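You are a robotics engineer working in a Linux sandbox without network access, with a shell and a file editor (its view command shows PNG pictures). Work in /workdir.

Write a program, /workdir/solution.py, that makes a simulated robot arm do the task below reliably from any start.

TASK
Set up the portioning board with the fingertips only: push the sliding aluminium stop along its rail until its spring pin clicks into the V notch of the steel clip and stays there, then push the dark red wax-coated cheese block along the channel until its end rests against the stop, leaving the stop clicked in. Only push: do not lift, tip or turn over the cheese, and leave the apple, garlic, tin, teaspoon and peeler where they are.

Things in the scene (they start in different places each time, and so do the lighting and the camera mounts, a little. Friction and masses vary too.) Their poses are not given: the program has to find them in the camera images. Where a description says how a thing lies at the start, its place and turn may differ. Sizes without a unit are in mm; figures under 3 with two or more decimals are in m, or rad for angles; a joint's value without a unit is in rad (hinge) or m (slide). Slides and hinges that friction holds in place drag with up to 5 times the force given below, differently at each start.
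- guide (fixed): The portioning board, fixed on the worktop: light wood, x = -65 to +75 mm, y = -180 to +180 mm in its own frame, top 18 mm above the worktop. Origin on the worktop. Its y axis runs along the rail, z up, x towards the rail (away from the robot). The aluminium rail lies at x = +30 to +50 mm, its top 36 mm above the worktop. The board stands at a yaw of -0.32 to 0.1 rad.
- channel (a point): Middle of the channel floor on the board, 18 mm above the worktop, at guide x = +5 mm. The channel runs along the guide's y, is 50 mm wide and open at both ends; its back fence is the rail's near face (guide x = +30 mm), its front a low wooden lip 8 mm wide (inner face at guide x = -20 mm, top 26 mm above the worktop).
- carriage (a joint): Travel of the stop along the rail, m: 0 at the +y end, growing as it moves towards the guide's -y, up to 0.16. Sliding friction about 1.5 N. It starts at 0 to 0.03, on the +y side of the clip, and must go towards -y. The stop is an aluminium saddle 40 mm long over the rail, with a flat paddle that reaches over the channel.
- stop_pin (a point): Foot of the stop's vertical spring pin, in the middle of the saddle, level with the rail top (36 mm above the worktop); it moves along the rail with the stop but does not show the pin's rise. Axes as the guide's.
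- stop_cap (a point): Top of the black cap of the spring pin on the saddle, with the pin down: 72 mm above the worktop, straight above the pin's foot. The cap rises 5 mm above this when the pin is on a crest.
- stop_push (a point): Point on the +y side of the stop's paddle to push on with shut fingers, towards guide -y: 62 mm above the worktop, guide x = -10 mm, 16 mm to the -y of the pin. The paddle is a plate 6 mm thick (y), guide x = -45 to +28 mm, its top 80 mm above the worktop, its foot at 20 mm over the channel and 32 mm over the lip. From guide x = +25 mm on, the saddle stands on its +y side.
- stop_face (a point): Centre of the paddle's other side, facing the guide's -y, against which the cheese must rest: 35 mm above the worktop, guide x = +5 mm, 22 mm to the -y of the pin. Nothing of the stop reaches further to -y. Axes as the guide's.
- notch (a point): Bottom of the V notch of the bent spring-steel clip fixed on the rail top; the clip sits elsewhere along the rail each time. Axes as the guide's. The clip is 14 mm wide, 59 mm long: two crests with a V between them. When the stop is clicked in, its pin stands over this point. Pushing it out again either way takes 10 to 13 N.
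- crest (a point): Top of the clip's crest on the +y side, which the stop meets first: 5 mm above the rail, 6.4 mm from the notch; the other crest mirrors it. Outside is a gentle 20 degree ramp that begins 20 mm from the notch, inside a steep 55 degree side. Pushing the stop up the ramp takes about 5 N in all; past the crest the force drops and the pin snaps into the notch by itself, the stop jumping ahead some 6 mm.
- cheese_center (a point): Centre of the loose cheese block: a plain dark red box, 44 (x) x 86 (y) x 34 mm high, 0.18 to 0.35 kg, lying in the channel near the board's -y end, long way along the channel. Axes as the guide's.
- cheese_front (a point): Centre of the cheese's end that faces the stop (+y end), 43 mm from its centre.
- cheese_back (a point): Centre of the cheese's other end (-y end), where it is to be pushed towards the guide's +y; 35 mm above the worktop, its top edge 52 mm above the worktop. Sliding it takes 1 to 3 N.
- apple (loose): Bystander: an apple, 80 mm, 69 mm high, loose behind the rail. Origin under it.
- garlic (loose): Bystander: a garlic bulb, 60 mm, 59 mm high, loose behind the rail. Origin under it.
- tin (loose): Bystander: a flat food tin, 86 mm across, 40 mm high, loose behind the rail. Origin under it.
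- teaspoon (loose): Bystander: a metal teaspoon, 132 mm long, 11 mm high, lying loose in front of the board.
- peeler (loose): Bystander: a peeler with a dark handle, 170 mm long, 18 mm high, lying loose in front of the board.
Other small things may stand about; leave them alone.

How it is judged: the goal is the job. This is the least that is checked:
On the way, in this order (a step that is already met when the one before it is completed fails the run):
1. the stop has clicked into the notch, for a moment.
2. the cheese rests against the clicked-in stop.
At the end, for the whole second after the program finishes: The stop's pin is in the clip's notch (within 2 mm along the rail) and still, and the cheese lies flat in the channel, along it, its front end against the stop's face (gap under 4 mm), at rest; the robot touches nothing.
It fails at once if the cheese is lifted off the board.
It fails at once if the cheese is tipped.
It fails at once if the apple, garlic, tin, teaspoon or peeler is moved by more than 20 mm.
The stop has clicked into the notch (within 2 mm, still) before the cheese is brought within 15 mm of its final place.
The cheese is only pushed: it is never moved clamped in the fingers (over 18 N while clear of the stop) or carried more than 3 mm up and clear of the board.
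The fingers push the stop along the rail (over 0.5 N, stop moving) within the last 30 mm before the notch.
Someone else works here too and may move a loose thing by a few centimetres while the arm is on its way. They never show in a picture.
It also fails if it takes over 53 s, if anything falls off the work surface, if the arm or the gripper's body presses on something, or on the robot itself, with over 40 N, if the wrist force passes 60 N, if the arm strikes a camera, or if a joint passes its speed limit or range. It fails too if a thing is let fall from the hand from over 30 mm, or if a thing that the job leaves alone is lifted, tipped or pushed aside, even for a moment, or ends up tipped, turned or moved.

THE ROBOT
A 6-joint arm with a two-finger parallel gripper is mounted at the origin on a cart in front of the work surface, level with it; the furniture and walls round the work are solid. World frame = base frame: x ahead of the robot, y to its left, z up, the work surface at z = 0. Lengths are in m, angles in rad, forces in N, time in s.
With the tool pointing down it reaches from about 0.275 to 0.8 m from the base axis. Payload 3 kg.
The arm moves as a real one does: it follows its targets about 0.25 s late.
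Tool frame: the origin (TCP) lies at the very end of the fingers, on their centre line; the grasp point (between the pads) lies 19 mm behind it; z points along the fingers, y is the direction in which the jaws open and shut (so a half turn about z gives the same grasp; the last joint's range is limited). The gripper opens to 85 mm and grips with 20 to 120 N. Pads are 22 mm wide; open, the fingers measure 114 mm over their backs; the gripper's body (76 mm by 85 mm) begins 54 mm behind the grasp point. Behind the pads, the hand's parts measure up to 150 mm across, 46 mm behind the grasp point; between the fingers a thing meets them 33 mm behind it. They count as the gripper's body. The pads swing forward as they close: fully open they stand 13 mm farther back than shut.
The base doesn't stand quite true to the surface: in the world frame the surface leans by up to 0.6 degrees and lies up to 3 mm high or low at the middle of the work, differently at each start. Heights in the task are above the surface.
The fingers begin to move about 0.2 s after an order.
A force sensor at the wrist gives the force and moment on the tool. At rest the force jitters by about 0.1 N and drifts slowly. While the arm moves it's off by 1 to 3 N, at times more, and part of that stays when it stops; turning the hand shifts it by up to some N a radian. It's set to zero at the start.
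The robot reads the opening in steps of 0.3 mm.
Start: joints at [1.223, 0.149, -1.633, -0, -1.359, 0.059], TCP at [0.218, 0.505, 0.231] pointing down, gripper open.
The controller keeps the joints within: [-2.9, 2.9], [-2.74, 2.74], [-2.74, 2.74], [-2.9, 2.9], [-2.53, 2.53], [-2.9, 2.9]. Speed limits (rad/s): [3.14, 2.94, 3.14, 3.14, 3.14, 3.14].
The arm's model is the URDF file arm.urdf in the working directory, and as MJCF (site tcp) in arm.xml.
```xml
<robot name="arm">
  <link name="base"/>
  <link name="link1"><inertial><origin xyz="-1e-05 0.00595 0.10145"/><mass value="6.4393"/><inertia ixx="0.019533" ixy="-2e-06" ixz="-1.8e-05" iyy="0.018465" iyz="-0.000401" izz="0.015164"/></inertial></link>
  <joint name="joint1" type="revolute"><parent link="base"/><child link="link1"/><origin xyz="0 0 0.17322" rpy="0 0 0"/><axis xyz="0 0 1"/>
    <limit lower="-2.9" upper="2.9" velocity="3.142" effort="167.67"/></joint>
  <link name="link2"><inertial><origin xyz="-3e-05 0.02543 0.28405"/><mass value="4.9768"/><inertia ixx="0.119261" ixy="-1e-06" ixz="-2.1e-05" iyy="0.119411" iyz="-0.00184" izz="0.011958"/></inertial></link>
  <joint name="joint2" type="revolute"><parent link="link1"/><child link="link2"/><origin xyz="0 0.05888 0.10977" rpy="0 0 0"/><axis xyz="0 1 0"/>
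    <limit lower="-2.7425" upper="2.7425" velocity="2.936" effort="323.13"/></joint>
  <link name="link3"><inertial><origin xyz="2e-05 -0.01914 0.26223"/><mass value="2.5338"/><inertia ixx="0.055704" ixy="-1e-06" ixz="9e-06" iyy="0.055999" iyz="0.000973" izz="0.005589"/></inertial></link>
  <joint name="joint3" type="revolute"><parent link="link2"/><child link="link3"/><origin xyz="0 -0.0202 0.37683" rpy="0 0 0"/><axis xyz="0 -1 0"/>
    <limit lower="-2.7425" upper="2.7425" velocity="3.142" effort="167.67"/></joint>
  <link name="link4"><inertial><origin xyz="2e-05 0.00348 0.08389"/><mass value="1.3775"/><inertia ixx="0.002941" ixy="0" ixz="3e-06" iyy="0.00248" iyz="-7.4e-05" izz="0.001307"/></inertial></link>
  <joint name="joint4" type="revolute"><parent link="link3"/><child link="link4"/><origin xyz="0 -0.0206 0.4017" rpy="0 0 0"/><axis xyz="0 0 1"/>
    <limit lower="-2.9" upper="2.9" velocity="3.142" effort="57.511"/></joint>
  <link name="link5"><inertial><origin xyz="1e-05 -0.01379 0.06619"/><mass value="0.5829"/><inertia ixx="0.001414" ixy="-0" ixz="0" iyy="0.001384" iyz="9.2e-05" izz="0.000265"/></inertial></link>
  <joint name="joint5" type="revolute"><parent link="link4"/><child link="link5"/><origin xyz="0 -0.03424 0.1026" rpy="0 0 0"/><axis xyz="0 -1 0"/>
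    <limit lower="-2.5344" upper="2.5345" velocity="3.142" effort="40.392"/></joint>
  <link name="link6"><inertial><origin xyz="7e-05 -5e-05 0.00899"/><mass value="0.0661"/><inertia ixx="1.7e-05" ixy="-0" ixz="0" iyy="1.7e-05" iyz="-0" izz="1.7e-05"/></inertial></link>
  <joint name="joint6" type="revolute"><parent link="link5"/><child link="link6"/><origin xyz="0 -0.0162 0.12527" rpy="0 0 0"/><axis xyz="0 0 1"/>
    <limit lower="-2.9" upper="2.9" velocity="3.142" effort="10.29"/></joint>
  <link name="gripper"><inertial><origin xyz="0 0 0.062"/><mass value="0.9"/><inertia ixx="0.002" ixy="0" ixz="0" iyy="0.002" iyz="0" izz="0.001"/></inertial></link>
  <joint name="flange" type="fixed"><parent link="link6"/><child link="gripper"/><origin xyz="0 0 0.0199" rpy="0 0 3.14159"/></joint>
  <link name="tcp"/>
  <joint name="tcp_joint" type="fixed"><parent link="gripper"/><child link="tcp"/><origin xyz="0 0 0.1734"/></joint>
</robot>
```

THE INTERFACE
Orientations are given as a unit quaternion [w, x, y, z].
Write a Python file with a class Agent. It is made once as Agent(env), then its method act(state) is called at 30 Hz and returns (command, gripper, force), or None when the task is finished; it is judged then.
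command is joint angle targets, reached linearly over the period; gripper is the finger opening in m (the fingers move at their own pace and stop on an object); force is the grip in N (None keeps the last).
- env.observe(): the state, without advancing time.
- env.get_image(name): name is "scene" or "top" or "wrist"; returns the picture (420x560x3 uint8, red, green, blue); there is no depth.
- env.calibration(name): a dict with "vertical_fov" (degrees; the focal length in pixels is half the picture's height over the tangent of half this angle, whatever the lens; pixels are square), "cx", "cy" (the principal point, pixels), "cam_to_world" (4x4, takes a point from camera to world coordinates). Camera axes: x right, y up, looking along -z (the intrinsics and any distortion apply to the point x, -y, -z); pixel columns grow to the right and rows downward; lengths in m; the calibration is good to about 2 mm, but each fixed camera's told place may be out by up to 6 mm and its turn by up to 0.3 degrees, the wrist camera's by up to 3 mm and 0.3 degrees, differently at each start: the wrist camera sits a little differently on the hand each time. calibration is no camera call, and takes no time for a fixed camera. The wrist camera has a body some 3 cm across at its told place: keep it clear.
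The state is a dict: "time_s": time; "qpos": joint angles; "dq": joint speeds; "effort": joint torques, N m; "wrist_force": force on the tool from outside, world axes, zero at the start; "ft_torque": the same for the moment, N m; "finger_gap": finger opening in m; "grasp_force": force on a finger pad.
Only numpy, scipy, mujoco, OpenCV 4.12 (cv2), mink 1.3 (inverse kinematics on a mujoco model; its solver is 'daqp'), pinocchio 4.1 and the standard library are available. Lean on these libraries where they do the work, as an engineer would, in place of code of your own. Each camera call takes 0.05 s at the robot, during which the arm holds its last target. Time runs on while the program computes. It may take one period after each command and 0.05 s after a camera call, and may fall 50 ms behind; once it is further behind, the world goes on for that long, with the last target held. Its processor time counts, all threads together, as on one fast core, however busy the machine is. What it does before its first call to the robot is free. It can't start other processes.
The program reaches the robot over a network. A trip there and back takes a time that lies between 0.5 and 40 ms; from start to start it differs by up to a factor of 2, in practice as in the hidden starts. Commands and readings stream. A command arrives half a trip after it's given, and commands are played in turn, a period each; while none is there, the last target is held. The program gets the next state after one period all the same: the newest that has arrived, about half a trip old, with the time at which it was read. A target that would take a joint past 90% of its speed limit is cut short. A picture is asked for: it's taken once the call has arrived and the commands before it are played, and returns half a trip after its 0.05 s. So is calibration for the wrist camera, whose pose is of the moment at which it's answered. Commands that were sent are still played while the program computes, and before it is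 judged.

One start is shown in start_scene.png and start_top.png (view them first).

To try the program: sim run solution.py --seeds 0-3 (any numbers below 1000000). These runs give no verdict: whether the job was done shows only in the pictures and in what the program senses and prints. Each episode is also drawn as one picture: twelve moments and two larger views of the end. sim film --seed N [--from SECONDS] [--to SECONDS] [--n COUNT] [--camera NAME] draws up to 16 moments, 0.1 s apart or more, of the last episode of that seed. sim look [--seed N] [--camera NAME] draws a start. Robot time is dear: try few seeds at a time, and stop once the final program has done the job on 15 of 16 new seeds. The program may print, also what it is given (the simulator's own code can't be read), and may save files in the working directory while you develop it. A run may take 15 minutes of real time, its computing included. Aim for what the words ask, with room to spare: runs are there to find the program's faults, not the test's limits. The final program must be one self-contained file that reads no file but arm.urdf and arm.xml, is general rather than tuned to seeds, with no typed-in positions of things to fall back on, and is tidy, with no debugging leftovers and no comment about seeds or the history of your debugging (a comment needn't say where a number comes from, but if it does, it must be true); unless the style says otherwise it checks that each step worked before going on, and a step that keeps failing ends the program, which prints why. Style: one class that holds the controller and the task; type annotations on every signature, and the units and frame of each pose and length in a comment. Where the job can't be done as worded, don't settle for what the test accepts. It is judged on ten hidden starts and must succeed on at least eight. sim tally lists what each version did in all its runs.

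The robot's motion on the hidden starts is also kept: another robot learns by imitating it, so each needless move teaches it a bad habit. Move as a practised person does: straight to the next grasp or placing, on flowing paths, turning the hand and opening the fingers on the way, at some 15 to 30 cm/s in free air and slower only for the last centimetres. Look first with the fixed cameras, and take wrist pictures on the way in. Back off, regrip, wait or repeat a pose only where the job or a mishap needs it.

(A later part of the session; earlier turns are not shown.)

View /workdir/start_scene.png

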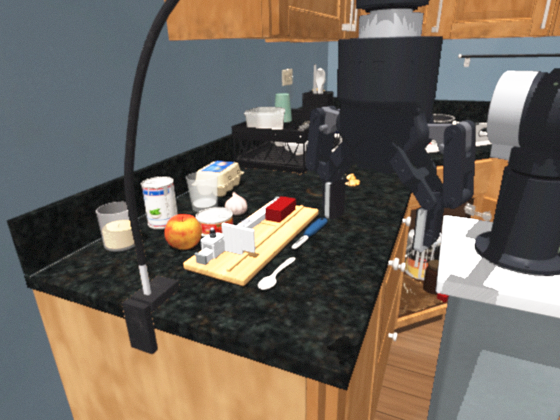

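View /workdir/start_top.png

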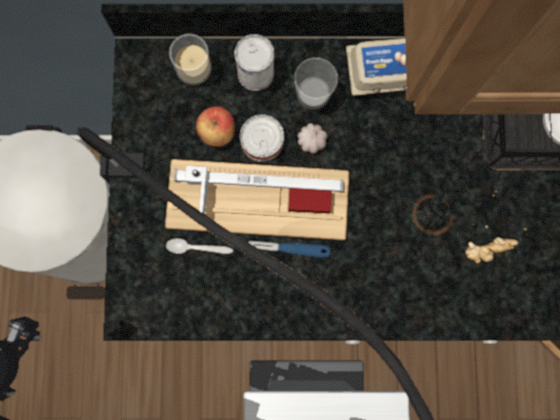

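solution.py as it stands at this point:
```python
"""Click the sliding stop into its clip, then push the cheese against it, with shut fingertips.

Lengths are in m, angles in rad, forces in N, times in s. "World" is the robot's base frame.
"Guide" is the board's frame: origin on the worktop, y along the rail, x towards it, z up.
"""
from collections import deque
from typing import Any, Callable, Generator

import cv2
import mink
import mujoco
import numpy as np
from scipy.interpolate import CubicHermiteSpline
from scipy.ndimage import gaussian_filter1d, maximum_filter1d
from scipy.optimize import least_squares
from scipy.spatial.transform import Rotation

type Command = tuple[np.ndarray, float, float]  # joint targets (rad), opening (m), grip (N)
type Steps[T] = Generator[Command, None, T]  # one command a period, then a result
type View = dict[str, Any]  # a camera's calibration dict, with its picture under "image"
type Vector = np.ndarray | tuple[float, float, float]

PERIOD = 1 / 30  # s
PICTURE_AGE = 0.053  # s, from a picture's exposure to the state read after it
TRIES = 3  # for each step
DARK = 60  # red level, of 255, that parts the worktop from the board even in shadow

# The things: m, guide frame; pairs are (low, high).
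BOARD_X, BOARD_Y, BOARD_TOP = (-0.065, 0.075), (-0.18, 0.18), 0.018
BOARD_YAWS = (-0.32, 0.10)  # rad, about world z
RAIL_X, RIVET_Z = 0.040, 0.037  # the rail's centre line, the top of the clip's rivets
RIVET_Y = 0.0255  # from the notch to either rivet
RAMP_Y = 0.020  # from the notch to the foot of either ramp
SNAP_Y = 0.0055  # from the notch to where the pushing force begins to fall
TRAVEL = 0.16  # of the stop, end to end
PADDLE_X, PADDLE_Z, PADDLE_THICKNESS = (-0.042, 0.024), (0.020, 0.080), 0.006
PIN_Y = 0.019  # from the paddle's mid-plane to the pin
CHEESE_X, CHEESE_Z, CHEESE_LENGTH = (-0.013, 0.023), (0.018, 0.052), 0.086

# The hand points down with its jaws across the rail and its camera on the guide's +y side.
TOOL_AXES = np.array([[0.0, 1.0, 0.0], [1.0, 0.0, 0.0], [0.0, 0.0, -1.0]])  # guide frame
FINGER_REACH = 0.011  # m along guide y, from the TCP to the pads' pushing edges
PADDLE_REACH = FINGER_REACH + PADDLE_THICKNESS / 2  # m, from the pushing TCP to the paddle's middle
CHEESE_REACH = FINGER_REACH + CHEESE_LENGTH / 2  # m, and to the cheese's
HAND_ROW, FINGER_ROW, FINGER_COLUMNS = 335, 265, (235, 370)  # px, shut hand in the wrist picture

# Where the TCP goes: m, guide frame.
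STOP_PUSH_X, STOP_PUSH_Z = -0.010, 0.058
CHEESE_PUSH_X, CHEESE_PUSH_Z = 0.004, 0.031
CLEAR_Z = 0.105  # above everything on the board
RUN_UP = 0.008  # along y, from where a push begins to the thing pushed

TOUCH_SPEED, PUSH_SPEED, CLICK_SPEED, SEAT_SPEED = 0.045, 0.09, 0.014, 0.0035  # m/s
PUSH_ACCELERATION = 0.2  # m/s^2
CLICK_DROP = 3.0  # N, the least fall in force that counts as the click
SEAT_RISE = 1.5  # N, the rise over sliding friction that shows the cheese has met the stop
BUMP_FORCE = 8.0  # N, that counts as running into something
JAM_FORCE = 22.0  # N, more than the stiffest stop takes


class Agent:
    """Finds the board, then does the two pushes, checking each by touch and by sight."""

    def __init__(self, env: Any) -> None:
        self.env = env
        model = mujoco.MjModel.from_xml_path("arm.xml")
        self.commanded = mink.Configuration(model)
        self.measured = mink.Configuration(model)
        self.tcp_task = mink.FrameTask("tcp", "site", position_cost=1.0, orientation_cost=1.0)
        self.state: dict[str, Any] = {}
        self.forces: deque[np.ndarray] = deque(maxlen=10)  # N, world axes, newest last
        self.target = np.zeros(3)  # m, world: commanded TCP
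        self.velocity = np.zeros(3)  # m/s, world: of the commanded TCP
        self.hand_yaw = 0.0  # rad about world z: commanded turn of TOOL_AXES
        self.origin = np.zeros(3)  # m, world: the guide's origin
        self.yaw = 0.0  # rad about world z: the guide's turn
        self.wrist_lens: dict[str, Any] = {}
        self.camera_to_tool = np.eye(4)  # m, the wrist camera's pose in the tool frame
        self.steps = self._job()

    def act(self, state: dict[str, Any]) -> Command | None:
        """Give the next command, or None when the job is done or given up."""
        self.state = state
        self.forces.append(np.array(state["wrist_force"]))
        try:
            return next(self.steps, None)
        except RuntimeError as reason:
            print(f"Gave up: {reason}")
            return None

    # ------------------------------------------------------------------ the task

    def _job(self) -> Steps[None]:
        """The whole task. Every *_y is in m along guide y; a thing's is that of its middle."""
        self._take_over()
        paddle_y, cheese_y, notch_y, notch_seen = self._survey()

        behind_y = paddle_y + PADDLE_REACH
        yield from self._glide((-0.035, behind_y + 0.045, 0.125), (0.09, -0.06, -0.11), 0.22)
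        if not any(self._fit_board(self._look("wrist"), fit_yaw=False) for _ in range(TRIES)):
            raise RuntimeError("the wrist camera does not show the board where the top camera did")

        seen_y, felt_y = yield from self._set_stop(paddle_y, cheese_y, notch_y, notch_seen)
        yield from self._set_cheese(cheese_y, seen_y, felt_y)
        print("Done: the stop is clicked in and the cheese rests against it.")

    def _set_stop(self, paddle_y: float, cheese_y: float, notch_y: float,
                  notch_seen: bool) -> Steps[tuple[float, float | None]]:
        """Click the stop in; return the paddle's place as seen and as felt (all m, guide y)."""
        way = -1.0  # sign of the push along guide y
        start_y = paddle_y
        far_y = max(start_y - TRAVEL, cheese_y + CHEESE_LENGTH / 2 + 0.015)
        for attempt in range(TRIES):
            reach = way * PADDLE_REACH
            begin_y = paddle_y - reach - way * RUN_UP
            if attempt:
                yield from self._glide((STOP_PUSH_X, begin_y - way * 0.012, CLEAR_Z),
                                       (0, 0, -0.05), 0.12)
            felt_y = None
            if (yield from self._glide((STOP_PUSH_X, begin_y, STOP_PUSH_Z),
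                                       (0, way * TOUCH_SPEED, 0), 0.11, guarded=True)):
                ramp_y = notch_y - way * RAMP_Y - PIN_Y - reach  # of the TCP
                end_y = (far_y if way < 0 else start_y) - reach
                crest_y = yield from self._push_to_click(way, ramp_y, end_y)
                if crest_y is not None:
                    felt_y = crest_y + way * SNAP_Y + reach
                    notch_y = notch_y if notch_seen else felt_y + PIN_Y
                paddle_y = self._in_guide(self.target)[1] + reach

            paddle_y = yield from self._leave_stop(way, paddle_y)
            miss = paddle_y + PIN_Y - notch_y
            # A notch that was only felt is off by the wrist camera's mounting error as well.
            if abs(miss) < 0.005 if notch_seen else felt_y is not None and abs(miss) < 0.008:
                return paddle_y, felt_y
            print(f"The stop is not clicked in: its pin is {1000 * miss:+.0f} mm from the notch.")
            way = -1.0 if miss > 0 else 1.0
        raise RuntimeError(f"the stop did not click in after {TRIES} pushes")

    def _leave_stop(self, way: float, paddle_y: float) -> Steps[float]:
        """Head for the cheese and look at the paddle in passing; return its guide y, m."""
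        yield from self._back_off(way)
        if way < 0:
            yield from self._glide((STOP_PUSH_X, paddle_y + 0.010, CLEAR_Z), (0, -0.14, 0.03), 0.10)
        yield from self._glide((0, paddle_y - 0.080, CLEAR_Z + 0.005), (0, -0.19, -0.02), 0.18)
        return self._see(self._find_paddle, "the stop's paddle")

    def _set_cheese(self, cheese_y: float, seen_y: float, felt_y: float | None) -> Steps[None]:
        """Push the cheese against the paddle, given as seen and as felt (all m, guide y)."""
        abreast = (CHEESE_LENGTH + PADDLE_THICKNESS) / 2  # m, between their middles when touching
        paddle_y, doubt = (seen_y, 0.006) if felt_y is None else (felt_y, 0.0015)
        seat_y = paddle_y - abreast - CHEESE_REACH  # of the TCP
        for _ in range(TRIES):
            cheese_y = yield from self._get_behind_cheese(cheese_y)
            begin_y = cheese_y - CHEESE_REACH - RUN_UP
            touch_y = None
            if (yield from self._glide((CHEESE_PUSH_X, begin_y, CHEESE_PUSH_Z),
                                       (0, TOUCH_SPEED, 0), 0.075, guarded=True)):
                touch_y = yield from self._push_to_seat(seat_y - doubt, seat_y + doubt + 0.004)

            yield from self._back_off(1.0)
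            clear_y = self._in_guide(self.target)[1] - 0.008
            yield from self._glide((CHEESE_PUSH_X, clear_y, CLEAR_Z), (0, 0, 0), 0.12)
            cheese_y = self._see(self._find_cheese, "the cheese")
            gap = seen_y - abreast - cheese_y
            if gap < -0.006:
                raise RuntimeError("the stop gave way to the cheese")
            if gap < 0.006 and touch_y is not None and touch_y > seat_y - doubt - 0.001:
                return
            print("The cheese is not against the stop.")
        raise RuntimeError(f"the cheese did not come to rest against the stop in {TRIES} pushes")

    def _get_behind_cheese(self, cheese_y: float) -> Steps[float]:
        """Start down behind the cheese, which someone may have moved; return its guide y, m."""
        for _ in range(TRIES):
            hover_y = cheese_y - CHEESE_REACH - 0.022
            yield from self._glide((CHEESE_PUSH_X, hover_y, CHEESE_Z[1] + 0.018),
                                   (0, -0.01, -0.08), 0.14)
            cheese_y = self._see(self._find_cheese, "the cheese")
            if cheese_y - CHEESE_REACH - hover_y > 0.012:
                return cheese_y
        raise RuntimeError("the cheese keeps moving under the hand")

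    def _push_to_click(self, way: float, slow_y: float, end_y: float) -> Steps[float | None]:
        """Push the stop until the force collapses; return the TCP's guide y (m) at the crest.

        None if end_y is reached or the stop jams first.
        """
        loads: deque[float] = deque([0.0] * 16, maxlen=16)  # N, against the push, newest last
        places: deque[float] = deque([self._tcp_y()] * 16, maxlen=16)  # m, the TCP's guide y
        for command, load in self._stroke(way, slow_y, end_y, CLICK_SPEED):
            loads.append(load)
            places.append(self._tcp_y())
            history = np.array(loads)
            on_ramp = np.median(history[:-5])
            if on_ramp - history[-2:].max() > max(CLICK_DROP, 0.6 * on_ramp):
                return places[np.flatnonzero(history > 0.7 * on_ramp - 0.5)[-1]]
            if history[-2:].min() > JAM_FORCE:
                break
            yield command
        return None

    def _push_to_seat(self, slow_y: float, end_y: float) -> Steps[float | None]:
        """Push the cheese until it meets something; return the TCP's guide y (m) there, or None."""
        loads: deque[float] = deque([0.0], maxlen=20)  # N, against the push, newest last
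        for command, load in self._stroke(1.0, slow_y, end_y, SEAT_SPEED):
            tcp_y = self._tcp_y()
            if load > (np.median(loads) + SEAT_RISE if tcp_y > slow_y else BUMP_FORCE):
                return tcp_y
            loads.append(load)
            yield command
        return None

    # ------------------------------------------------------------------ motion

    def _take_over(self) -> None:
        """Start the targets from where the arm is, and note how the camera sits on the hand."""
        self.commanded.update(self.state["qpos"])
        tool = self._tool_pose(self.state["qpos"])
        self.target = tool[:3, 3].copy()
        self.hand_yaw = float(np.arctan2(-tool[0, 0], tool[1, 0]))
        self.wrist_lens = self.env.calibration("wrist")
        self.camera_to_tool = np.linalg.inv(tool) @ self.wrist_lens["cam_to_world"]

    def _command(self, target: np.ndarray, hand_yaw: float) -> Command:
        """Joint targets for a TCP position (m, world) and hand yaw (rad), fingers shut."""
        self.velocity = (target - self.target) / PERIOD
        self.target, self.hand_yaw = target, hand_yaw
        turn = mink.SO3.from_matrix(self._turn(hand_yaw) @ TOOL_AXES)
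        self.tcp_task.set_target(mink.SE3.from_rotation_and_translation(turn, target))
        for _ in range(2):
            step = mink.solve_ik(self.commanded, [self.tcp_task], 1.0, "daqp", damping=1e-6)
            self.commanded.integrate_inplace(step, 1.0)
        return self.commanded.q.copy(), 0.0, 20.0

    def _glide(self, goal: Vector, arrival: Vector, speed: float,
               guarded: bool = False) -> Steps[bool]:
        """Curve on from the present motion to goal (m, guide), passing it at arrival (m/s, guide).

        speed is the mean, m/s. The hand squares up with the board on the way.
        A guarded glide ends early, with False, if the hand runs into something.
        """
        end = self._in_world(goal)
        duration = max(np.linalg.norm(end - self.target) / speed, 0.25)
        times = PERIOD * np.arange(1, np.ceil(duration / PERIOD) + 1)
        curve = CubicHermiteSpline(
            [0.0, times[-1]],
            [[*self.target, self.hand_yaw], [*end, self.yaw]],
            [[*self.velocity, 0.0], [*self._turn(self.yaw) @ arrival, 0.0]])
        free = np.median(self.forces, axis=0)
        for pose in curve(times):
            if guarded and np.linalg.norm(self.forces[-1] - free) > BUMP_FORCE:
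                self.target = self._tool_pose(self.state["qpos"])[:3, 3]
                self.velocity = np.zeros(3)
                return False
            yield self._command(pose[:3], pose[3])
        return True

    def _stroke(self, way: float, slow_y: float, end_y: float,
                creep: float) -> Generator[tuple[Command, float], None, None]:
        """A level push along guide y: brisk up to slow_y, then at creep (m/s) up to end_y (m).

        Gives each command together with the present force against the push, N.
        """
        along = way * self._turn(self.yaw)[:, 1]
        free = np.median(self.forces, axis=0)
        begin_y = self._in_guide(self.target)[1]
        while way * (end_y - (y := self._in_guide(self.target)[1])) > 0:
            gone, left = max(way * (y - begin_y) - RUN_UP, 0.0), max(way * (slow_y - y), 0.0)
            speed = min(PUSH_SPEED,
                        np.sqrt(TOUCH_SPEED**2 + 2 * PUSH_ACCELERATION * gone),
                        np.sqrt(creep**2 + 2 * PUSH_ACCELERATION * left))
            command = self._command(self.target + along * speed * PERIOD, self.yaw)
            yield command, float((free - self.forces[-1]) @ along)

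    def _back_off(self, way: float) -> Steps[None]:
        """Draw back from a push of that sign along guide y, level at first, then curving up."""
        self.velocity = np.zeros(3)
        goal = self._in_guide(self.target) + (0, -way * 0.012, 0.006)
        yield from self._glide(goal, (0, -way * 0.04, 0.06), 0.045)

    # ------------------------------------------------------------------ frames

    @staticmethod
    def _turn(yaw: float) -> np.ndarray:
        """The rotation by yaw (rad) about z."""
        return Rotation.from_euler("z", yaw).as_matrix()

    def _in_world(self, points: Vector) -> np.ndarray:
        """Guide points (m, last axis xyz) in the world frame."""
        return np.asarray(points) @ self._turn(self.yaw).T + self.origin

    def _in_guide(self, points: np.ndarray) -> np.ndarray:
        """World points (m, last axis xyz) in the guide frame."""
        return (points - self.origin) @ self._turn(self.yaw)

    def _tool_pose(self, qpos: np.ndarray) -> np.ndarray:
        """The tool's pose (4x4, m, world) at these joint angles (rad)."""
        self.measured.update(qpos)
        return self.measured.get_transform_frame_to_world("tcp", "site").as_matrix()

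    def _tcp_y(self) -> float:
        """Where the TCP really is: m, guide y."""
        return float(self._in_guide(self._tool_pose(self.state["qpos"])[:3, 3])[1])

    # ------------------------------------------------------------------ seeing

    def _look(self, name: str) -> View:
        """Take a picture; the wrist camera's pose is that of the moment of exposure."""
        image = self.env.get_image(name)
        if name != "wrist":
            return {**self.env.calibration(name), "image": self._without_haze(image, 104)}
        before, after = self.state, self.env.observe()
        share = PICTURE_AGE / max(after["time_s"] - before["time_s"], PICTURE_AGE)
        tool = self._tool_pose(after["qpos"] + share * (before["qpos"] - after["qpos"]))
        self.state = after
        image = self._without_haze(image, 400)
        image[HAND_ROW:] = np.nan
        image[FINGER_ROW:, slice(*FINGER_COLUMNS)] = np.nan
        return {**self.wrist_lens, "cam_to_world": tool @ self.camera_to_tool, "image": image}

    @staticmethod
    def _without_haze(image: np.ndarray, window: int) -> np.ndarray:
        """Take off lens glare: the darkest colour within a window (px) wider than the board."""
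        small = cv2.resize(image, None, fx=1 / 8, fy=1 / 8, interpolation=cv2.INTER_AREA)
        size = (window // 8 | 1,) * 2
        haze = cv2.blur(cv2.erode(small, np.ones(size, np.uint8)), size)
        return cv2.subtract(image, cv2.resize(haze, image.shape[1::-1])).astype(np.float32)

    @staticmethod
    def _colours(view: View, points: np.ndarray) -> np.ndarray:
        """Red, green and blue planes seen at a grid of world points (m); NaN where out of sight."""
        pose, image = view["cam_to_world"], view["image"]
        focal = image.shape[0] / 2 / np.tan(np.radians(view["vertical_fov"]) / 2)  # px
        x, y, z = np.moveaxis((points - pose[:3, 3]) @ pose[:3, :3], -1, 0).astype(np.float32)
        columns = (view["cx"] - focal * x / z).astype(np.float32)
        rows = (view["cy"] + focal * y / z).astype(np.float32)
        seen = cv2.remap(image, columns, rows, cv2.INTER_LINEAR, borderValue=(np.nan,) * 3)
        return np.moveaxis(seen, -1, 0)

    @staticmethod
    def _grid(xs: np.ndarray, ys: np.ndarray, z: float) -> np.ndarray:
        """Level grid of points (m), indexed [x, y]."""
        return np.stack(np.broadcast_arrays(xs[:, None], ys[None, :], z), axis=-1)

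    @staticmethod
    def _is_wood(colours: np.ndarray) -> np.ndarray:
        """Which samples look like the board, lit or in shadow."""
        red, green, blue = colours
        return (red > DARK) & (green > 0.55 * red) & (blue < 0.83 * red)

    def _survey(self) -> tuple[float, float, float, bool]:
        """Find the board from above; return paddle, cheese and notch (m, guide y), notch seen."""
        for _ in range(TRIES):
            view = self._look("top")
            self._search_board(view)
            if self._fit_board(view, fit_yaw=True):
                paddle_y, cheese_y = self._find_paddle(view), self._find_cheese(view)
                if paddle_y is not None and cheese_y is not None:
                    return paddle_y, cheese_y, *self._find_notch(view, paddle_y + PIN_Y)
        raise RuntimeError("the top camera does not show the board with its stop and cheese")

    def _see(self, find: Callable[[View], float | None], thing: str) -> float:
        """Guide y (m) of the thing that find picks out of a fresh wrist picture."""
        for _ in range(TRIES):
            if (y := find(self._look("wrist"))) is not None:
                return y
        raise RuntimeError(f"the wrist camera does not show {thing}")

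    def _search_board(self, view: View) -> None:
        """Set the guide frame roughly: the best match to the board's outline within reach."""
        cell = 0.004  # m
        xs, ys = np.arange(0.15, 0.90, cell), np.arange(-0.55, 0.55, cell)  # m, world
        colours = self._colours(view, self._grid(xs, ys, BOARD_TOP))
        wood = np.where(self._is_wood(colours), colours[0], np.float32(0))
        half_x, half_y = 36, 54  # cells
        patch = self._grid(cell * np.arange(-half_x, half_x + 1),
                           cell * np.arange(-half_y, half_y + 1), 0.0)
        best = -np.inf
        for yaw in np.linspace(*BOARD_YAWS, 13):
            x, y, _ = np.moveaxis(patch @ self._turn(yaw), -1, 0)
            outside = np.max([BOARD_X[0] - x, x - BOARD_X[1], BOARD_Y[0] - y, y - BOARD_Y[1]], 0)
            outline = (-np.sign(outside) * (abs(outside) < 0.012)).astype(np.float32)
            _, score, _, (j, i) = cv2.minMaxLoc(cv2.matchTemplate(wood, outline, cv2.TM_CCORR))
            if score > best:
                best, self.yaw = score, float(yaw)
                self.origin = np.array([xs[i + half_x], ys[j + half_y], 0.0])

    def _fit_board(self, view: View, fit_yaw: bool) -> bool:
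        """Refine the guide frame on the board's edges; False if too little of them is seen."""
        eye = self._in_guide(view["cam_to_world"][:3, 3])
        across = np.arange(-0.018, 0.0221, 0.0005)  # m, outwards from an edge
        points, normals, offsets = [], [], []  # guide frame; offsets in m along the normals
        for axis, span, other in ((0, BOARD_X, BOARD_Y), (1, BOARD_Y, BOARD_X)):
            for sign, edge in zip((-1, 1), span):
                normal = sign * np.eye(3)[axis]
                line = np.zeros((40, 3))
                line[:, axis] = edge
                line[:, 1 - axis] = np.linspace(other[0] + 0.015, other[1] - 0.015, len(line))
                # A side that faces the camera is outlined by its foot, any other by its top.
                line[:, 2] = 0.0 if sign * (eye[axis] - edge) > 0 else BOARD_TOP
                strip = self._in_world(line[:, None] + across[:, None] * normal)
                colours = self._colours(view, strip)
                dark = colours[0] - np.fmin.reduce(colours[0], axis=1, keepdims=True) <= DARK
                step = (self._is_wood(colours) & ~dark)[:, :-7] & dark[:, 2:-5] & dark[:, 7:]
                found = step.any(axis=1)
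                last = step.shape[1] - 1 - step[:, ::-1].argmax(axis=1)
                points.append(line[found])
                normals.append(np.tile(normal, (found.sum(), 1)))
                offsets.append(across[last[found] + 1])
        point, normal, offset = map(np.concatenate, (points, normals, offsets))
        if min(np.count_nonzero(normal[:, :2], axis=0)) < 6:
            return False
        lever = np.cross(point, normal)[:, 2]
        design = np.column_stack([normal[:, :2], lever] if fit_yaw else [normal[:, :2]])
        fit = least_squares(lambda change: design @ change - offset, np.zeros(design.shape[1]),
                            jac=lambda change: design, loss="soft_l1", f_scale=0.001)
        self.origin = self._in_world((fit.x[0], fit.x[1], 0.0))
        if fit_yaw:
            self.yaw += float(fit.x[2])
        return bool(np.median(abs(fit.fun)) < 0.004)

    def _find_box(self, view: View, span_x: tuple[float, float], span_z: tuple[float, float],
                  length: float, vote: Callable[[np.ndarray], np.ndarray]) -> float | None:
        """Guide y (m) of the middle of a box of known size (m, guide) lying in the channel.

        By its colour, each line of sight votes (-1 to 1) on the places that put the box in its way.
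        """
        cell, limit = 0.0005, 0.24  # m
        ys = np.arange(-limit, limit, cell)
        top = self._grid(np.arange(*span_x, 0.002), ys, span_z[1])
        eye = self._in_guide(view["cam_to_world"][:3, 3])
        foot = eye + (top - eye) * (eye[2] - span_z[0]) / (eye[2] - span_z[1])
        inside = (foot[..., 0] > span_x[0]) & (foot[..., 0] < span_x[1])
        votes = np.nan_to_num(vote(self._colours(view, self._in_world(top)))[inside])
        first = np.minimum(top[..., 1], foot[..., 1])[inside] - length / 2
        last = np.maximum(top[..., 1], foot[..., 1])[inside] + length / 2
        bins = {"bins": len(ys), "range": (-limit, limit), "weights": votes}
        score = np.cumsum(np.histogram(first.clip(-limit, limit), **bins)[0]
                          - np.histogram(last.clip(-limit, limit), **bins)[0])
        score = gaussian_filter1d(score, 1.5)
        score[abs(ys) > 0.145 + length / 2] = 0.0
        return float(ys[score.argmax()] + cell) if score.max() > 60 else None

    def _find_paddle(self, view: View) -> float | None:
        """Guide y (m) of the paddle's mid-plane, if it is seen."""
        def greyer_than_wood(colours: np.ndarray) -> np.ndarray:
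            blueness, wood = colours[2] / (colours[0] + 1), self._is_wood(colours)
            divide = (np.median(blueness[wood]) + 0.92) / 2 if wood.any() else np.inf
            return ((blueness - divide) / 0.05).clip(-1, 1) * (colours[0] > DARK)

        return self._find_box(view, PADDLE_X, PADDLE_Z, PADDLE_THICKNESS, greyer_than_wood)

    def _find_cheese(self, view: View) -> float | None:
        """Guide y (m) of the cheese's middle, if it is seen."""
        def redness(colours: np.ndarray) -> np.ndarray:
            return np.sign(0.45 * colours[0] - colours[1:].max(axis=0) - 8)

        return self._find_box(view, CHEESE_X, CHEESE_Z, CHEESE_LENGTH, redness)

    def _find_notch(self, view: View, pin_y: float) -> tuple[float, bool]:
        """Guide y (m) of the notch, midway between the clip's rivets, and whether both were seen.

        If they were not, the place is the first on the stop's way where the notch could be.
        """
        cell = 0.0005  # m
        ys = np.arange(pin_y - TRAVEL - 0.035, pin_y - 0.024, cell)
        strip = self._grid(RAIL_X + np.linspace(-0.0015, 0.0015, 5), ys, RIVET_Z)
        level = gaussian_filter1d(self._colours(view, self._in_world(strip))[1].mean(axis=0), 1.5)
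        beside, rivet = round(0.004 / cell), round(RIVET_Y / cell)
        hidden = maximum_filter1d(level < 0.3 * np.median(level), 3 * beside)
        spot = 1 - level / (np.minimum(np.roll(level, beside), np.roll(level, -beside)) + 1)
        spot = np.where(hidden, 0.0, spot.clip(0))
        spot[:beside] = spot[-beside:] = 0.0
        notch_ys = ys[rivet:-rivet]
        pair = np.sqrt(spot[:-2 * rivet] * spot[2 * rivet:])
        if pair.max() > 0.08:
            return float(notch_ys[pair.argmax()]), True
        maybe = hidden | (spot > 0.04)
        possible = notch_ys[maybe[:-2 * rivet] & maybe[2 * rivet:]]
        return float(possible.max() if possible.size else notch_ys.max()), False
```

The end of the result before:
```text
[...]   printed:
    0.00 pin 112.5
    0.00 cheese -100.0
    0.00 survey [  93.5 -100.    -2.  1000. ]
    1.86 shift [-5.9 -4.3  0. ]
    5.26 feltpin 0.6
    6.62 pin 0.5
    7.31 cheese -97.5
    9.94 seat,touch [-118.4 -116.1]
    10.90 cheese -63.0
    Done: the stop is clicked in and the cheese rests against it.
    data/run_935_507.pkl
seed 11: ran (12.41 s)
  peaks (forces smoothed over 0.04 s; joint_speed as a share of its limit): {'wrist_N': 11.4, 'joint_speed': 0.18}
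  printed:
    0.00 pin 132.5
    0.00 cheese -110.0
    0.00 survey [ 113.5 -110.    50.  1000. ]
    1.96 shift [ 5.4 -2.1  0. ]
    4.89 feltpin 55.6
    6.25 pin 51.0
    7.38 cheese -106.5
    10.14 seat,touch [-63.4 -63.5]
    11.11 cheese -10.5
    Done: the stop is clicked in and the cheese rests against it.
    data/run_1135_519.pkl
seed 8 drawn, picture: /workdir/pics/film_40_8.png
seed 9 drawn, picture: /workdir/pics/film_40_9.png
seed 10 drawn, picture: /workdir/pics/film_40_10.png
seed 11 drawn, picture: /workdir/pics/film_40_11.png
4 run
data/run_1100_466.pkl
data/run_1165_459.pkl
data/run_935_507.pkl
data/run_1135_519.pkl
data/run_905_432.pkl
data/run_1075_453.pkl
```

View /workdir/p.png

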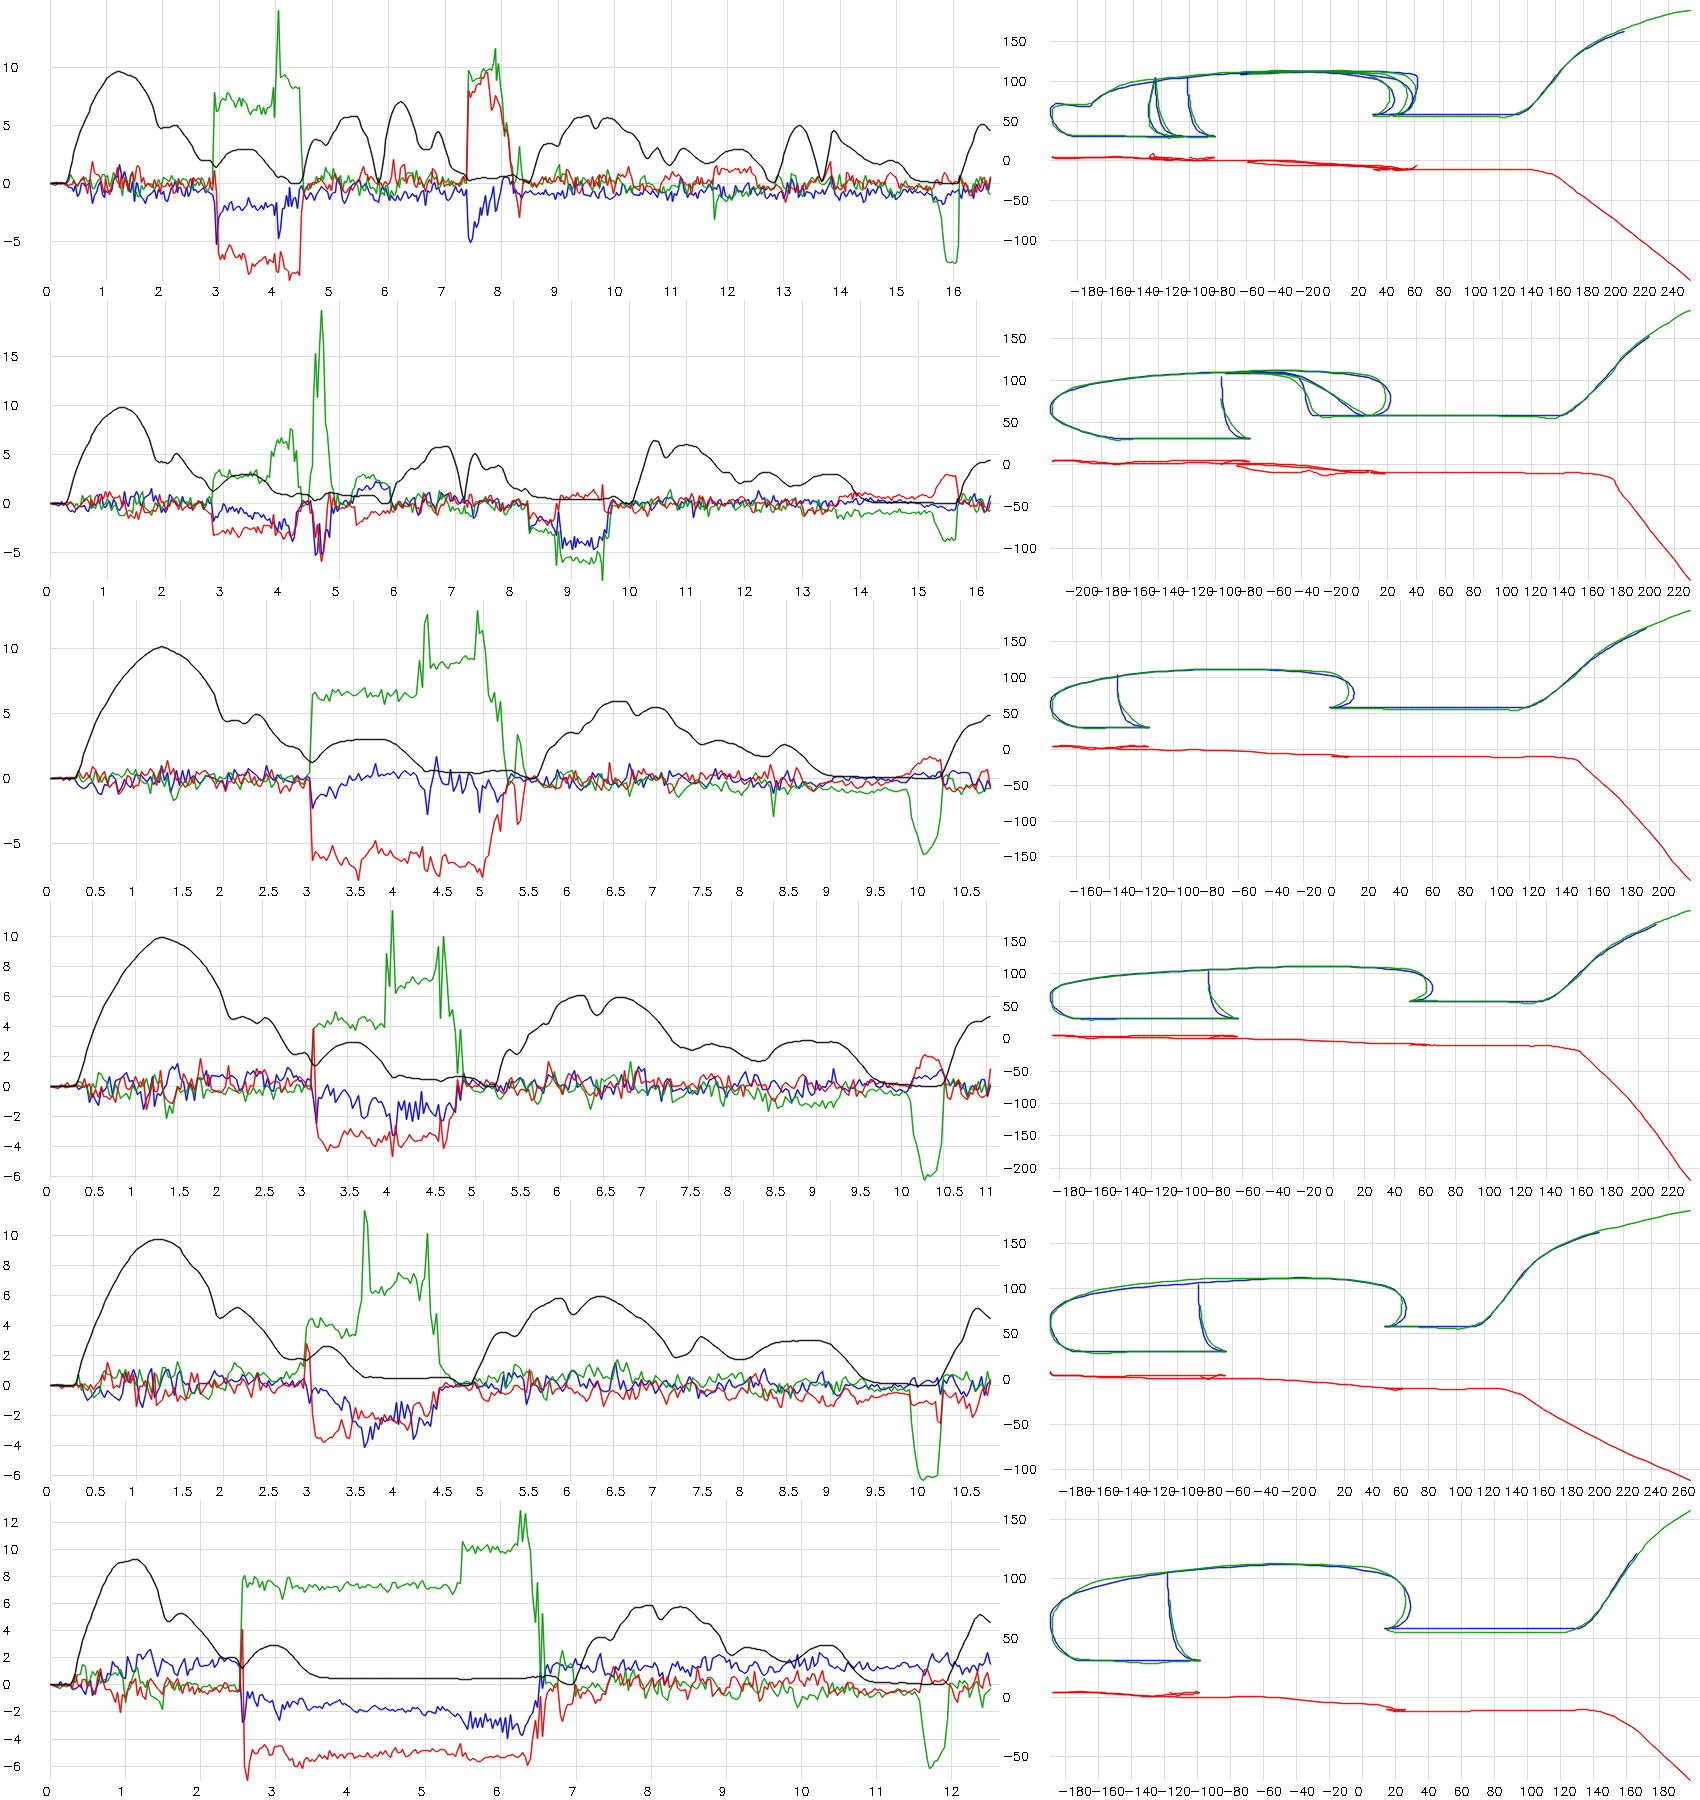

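```bash
cd /workdir; python - <<'E'
s=open('solution.py').read()
def rep(a,b):
    global s
    assert s.count(a)==1,a
    s=s.replace(a,b)
rep("CHEESE_LENGTH / 2 + 0.015)","CHEESE_LENGTH / 2 + 0.008)  # short of the cheese")
rep('''            if abs(miss) < 0.005 if notch_seen else felt_y is not None and abs(miss) < 0.008:
''','''            tolerance = 0.005 if notch_seen else 0.008  # m
            if abs(miss) < tolerance and (notch_seen or felt_y is not None):
''')
rep("# The things: m, guide frame; pairs are (low, high).","# The things: m, guide frame; pairs are (low, high). The paddle's and the cheese's x spans\n# lie just inside them: that is where their colour is sampled.")
rep("        paddle_y, doubt = (seen_y, 0.006) if felt_y is None else (felt_y, 0.0015)\n","        paddle_y, doubt = (seen_y, 0.006) if felt_y is None else (felt_y, 0.0015)  # m\n")
open('solution.py','w').write(s)
E
awk 'length>100' solution.py; sed -n 1,115p solution.py; sim run solution.py --seeds 1000-1007
```

```text
"""Click the sliding stop into its clip, then push the cheese against it, with shut fingertips.

Lengths are in m, angles in rad, forces in N, times in s. "World" is the robot's base frame.
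"Guide" is the board's frame: origin on the worktop, y along the rail, x towards it, z up.
"""
from collections import deque
from typing import Any, Callable, Generator

import cv2
import mink
import mujoco
import numpy as np
from scipy.interpolate import CubicHermiteSpline
from scipy.ndimage import gaussian_filter1d, maximum_filter1d
from scipy.optimize import least_squares
from scipy.spatial.transform import Rotation

type Command = tuple[np.ndarray, float, float]  # joint targets (rad), opening (m), grip (N)
type Steps[T] = Generator[Command, None, T]  # one command a period, then a result
type View = dict[str, Any]  # a camera's calibration dict, with its picture under "image"
type Vector = np.ndarray | tuple[float, float, float]

PERIOD = 1 / 30  # s
PICTURE_AGE = 0.053  # s, from a picture's exposure to the state read after it
TRIES = 3  # for each step
DARK = 60  # red level, of 255, that parts the worktop from the board even in shadow

# The things: m, guide frame; pairs are (low, high). The paddle's and the cheese's x spans
# lie just inside them: that is where their colour is sampled.
BOARD_X, BOARD_Y, BOARD_TOP = (-0.065, 0.075), (-0.18, 0.18), 0.018
BOARD_YAWS = (-0.32, 0.10)  # rad, about world z
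RAIL_X, RIVET_Z = 0.040, 0.037  # the rail's centre line, the top of the clip's rivets
RIVET_Y = 0.0255  # from the notch to either rivet
RAMP_Y = 0.020  # from the notch to the foot of either ramp
SNAP_Y = 0.0055  # from the notch to where the pushing force begins to fall
TRAVEL = 0.16  # of the stop, end to end
PADDLE_X, PADDLE_Z, PADDLE_THICKNESS = (-0.042, 0.024), (0.020, 0.080), 0.006
PIN_Y = 0.019  # from the paddle's mid-plane to the pin
CHEESE_X, CHEESE_Z, CHEESE_LENGTH = (-0.013, 0.023), (0.018, 0.052), 0.086

# The hand points down with its jaws across the rail and its camera on the guide's +y side.
TOOL_AXES = np.array([[0.0, 1.0, 0.0], [1.0, 0.0, 0.0], [0.0, 0.0, -1.0]])  # guide frame
FINGER_REACH = 0.011  # m along guide y, from the TCP to the pads' pushing edges
PADDLE_REACH = FINGER_REACH + PADDLE_THICKNESS / 2  # m, from the pushing TCP to the paddle's middle
CHEESE_REACH = FINGER_REACH + CHEESE_LENGTH / 2  # m, and to the cheese's
HAND_ROW, FINGER_ROW, FINGER_COLUMNS = 335, 265, (235, 370)  # px, shut hand in the wrist picture

# Where the TCP goes: m, guide frame.
STOP_PUSH_X, STOP_PUSH_Z = -0.010, 0.058
CHEESE_PUSH_X, CHEESE_PUSH_Z = 0.004, 0.031
CLEAR_Z = 0.105  # above everything on the board
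RUN_UP = 0.008  # along y, from where a push begins to the thing pushed

TOUCH_SPEED, PUSH_SPEED, CLICK_SPEED, SEAT_SPEED = 0.045, 0.09, 0.014, 0.0035  # m/s
PUSH_ACCELERATION = 0.2  # m/s^2
CLICK_DROP = 3.0  # N, the least fall in force that counts as the click
SEAT_RISE = 1.5  # N, the rise over sliding friction that shows the cheese has met the stop
BUMP_FORCE = 8.0  # N, that counts as running into something
JAM_FORCE = 22.0  # N, more than the stiffest stop takes


class Agent:
    """Finds the board, then does the two pushes, checking each by touch and by sight."""

    def __init__(self, env: Any) -> None:
        self.env = env
        model = mujoco.MjModel.from_xml_path("arm.xml")
        self.commanded = mink.Configuration(model)
        self.measured = mink.Configuration(model)
        self.tcp_task = mink.FrameTask("tcp", "site", position_cost=1.0, orientation_cost=1.0)
        self.state: dict[str, Any] = {}
        self.forces: deque[np.ndarray] = deque(maxlen=10)  # N, world axes, newest last
        self.target = np.zeros(3)  # m, world: commanded TCP
        self.velocity = np.zeros(3)  # m/s, world: of the commanded TCP
        self.hand_yaw = 0.0  # rad about world z: commanded turn of TOOL_AXES
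        self.origin = np.zeros(3)  # m, world: the guide's origin
        self.yaw = 0.0  # rad about world z: the guide's turn
        self.wrist_lens: dict[str, Any] = {}
        self.camera_to_tool = np.eye(4)  # m, the wrist camera's pose in the tool frame
        self.steps = self._job()

    def act(self, state: dict[str, Any]) -> Command | None:
        """Give the next command, or None when the job is done or given up."""
        self.state = state
        self.forces.append(np.array(state["wrist_force"]))
        try:
            return next(self.steps, None)
        except RuntimeError as reason:
            print(f"Gave up: {reason}")
            return None

    # ------------------------------------------------------------------ the task

    def _job(self) -> Steps[None]:
        """The whole task. Every *_y is in m along guide y; a thing's is that of its middle."""
        self._take_over()
        paddle_y, cheese_y, notch_y, notch_seen = self._survey()

        behind_y = paddle_y + PADDLE_REACH
        yield from self._glide((-0.035, behind_y + 0.045, 0.125), (0.09, -0.06, -0.11), 0.22)
        if not any(self._fit_board(self._look("wrist"), fit_yaw=False) for _ in range(TRIES)):
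            raise RuntimeError("the wrist camera does not show the board where the top camera did")

        seen_y, felt_y = yield from self._set_stop(paddle_y, cheese_y, notch_y, notch_seen)
        yield from self._set_cheese(cheese_y, seen_y, felt_y)
        print("Done: the stop is clicked in and the cheese rests against it.")

    def _set_stop(self, paddle_y: float, cheese_y: float, notch_y: float,
                  notch_seen: bool) -> Steps[tuple[float, float | None]]:
        """Click the stop in; return the paddle's place as seen and as felt (all m, guide y)."""
        way = -1.0  # sign of the push along guide y
        start_y = paddle_y
        far_y = max(start_y - TRAVEL, cheese_y + CHEESE_LENGTH / 2 + 0.008)  # short of the cheese
        for attempt in range(TRIES):
            reach = way * PADDLE_REACH
seed 1000: ran (11.4 s)
  peaks (forces smoothed over 0.04 s; joint_speed as a share of its limit): {'wrist_N': 11.5, 'joint_speed': 0.22}
  printed:
    Done: the stop is clicked in and the cheese rests against it.
seed 1001: ran (12.01 s)
  peaks (forces smoothed over 0.04 s; joint_speed as a share of its limit): {'wrist_N': 13.04, 'joint_speed': 0.3}
  printed:
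    Done: the stop is clicked in and the cheese rests against it.
seed 1002: ran (11.97 s)
  peaks (forces smoothed over 0.04 s; joint_speed as a share of its limit): {'wrist_N': 11.62, 'joint_speed': 0.24}
  printed:
    Done: the stop is clicked in and the cheese rests against it.
seed 1003: ran (11.87 s)
  peaks (forces smoothed over 0.04 s; joint_speed as a share of its limit): {'wrist_N': 12.36, 'joint_speed': 0.28}
  printed:
    Done: the stop is clicked in and the cheese rests against it.
seed 1004: ran (11.75 s)
  peaks (forces smoothed over 0.04 s; joint_speed as a share of its limit): {'wrist_N': 11.04, 'joint_speed': 0.23}
  printed:
    Done: the stop is clicked in and the cheese rests against it.
seed 1005: ran (12.31 s)
  peaks (forces smoothed over 0.04 s; joint_speed as a share of its limit): {'wrist_N': 12.61, 'joint_speed': 0.27}
  printed:
    Done: the stop is clicked in and the cheese rests against it.
seed 1006: ran (12.07 s)
  peaks (forces smoothed over 0.04 s; joint_speed as a share of its limit): {'wrist_N': 14.07, 'joint_speed': 0.21}
  printed:
    Done: the stop is clicked in and the cheese rests against it.
seed 1007: ran (1.47 s)
  peaks (forces smoothed over 0.04 s; joint_speed as a share of its limit): {'wrist_N': 0.02, 'joint_speed': 0.0}
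  printed:
    Gave up: the top camera does not show the board with its stop and cheese
seed 1000 drawn, picture: /workdir/pics/film_48_1000.png
seed 1001 drawn, picture: /workdir/pics/film_48_1001.png
seed 1002 drawn, picture: /workdir/pics/film_48_1002.png
seed 1003 drawn, picture: /workdir/pics/film_48_1003.png
seed 1004 drawn, picture: /workdir/pics/film_48_1004.png
seed 1005 drawn, picture: /workdir/pics/film_48_1005.png
seed 1006 drawn, picture: /workdir/pics/film_48_1006.png
8 run
```

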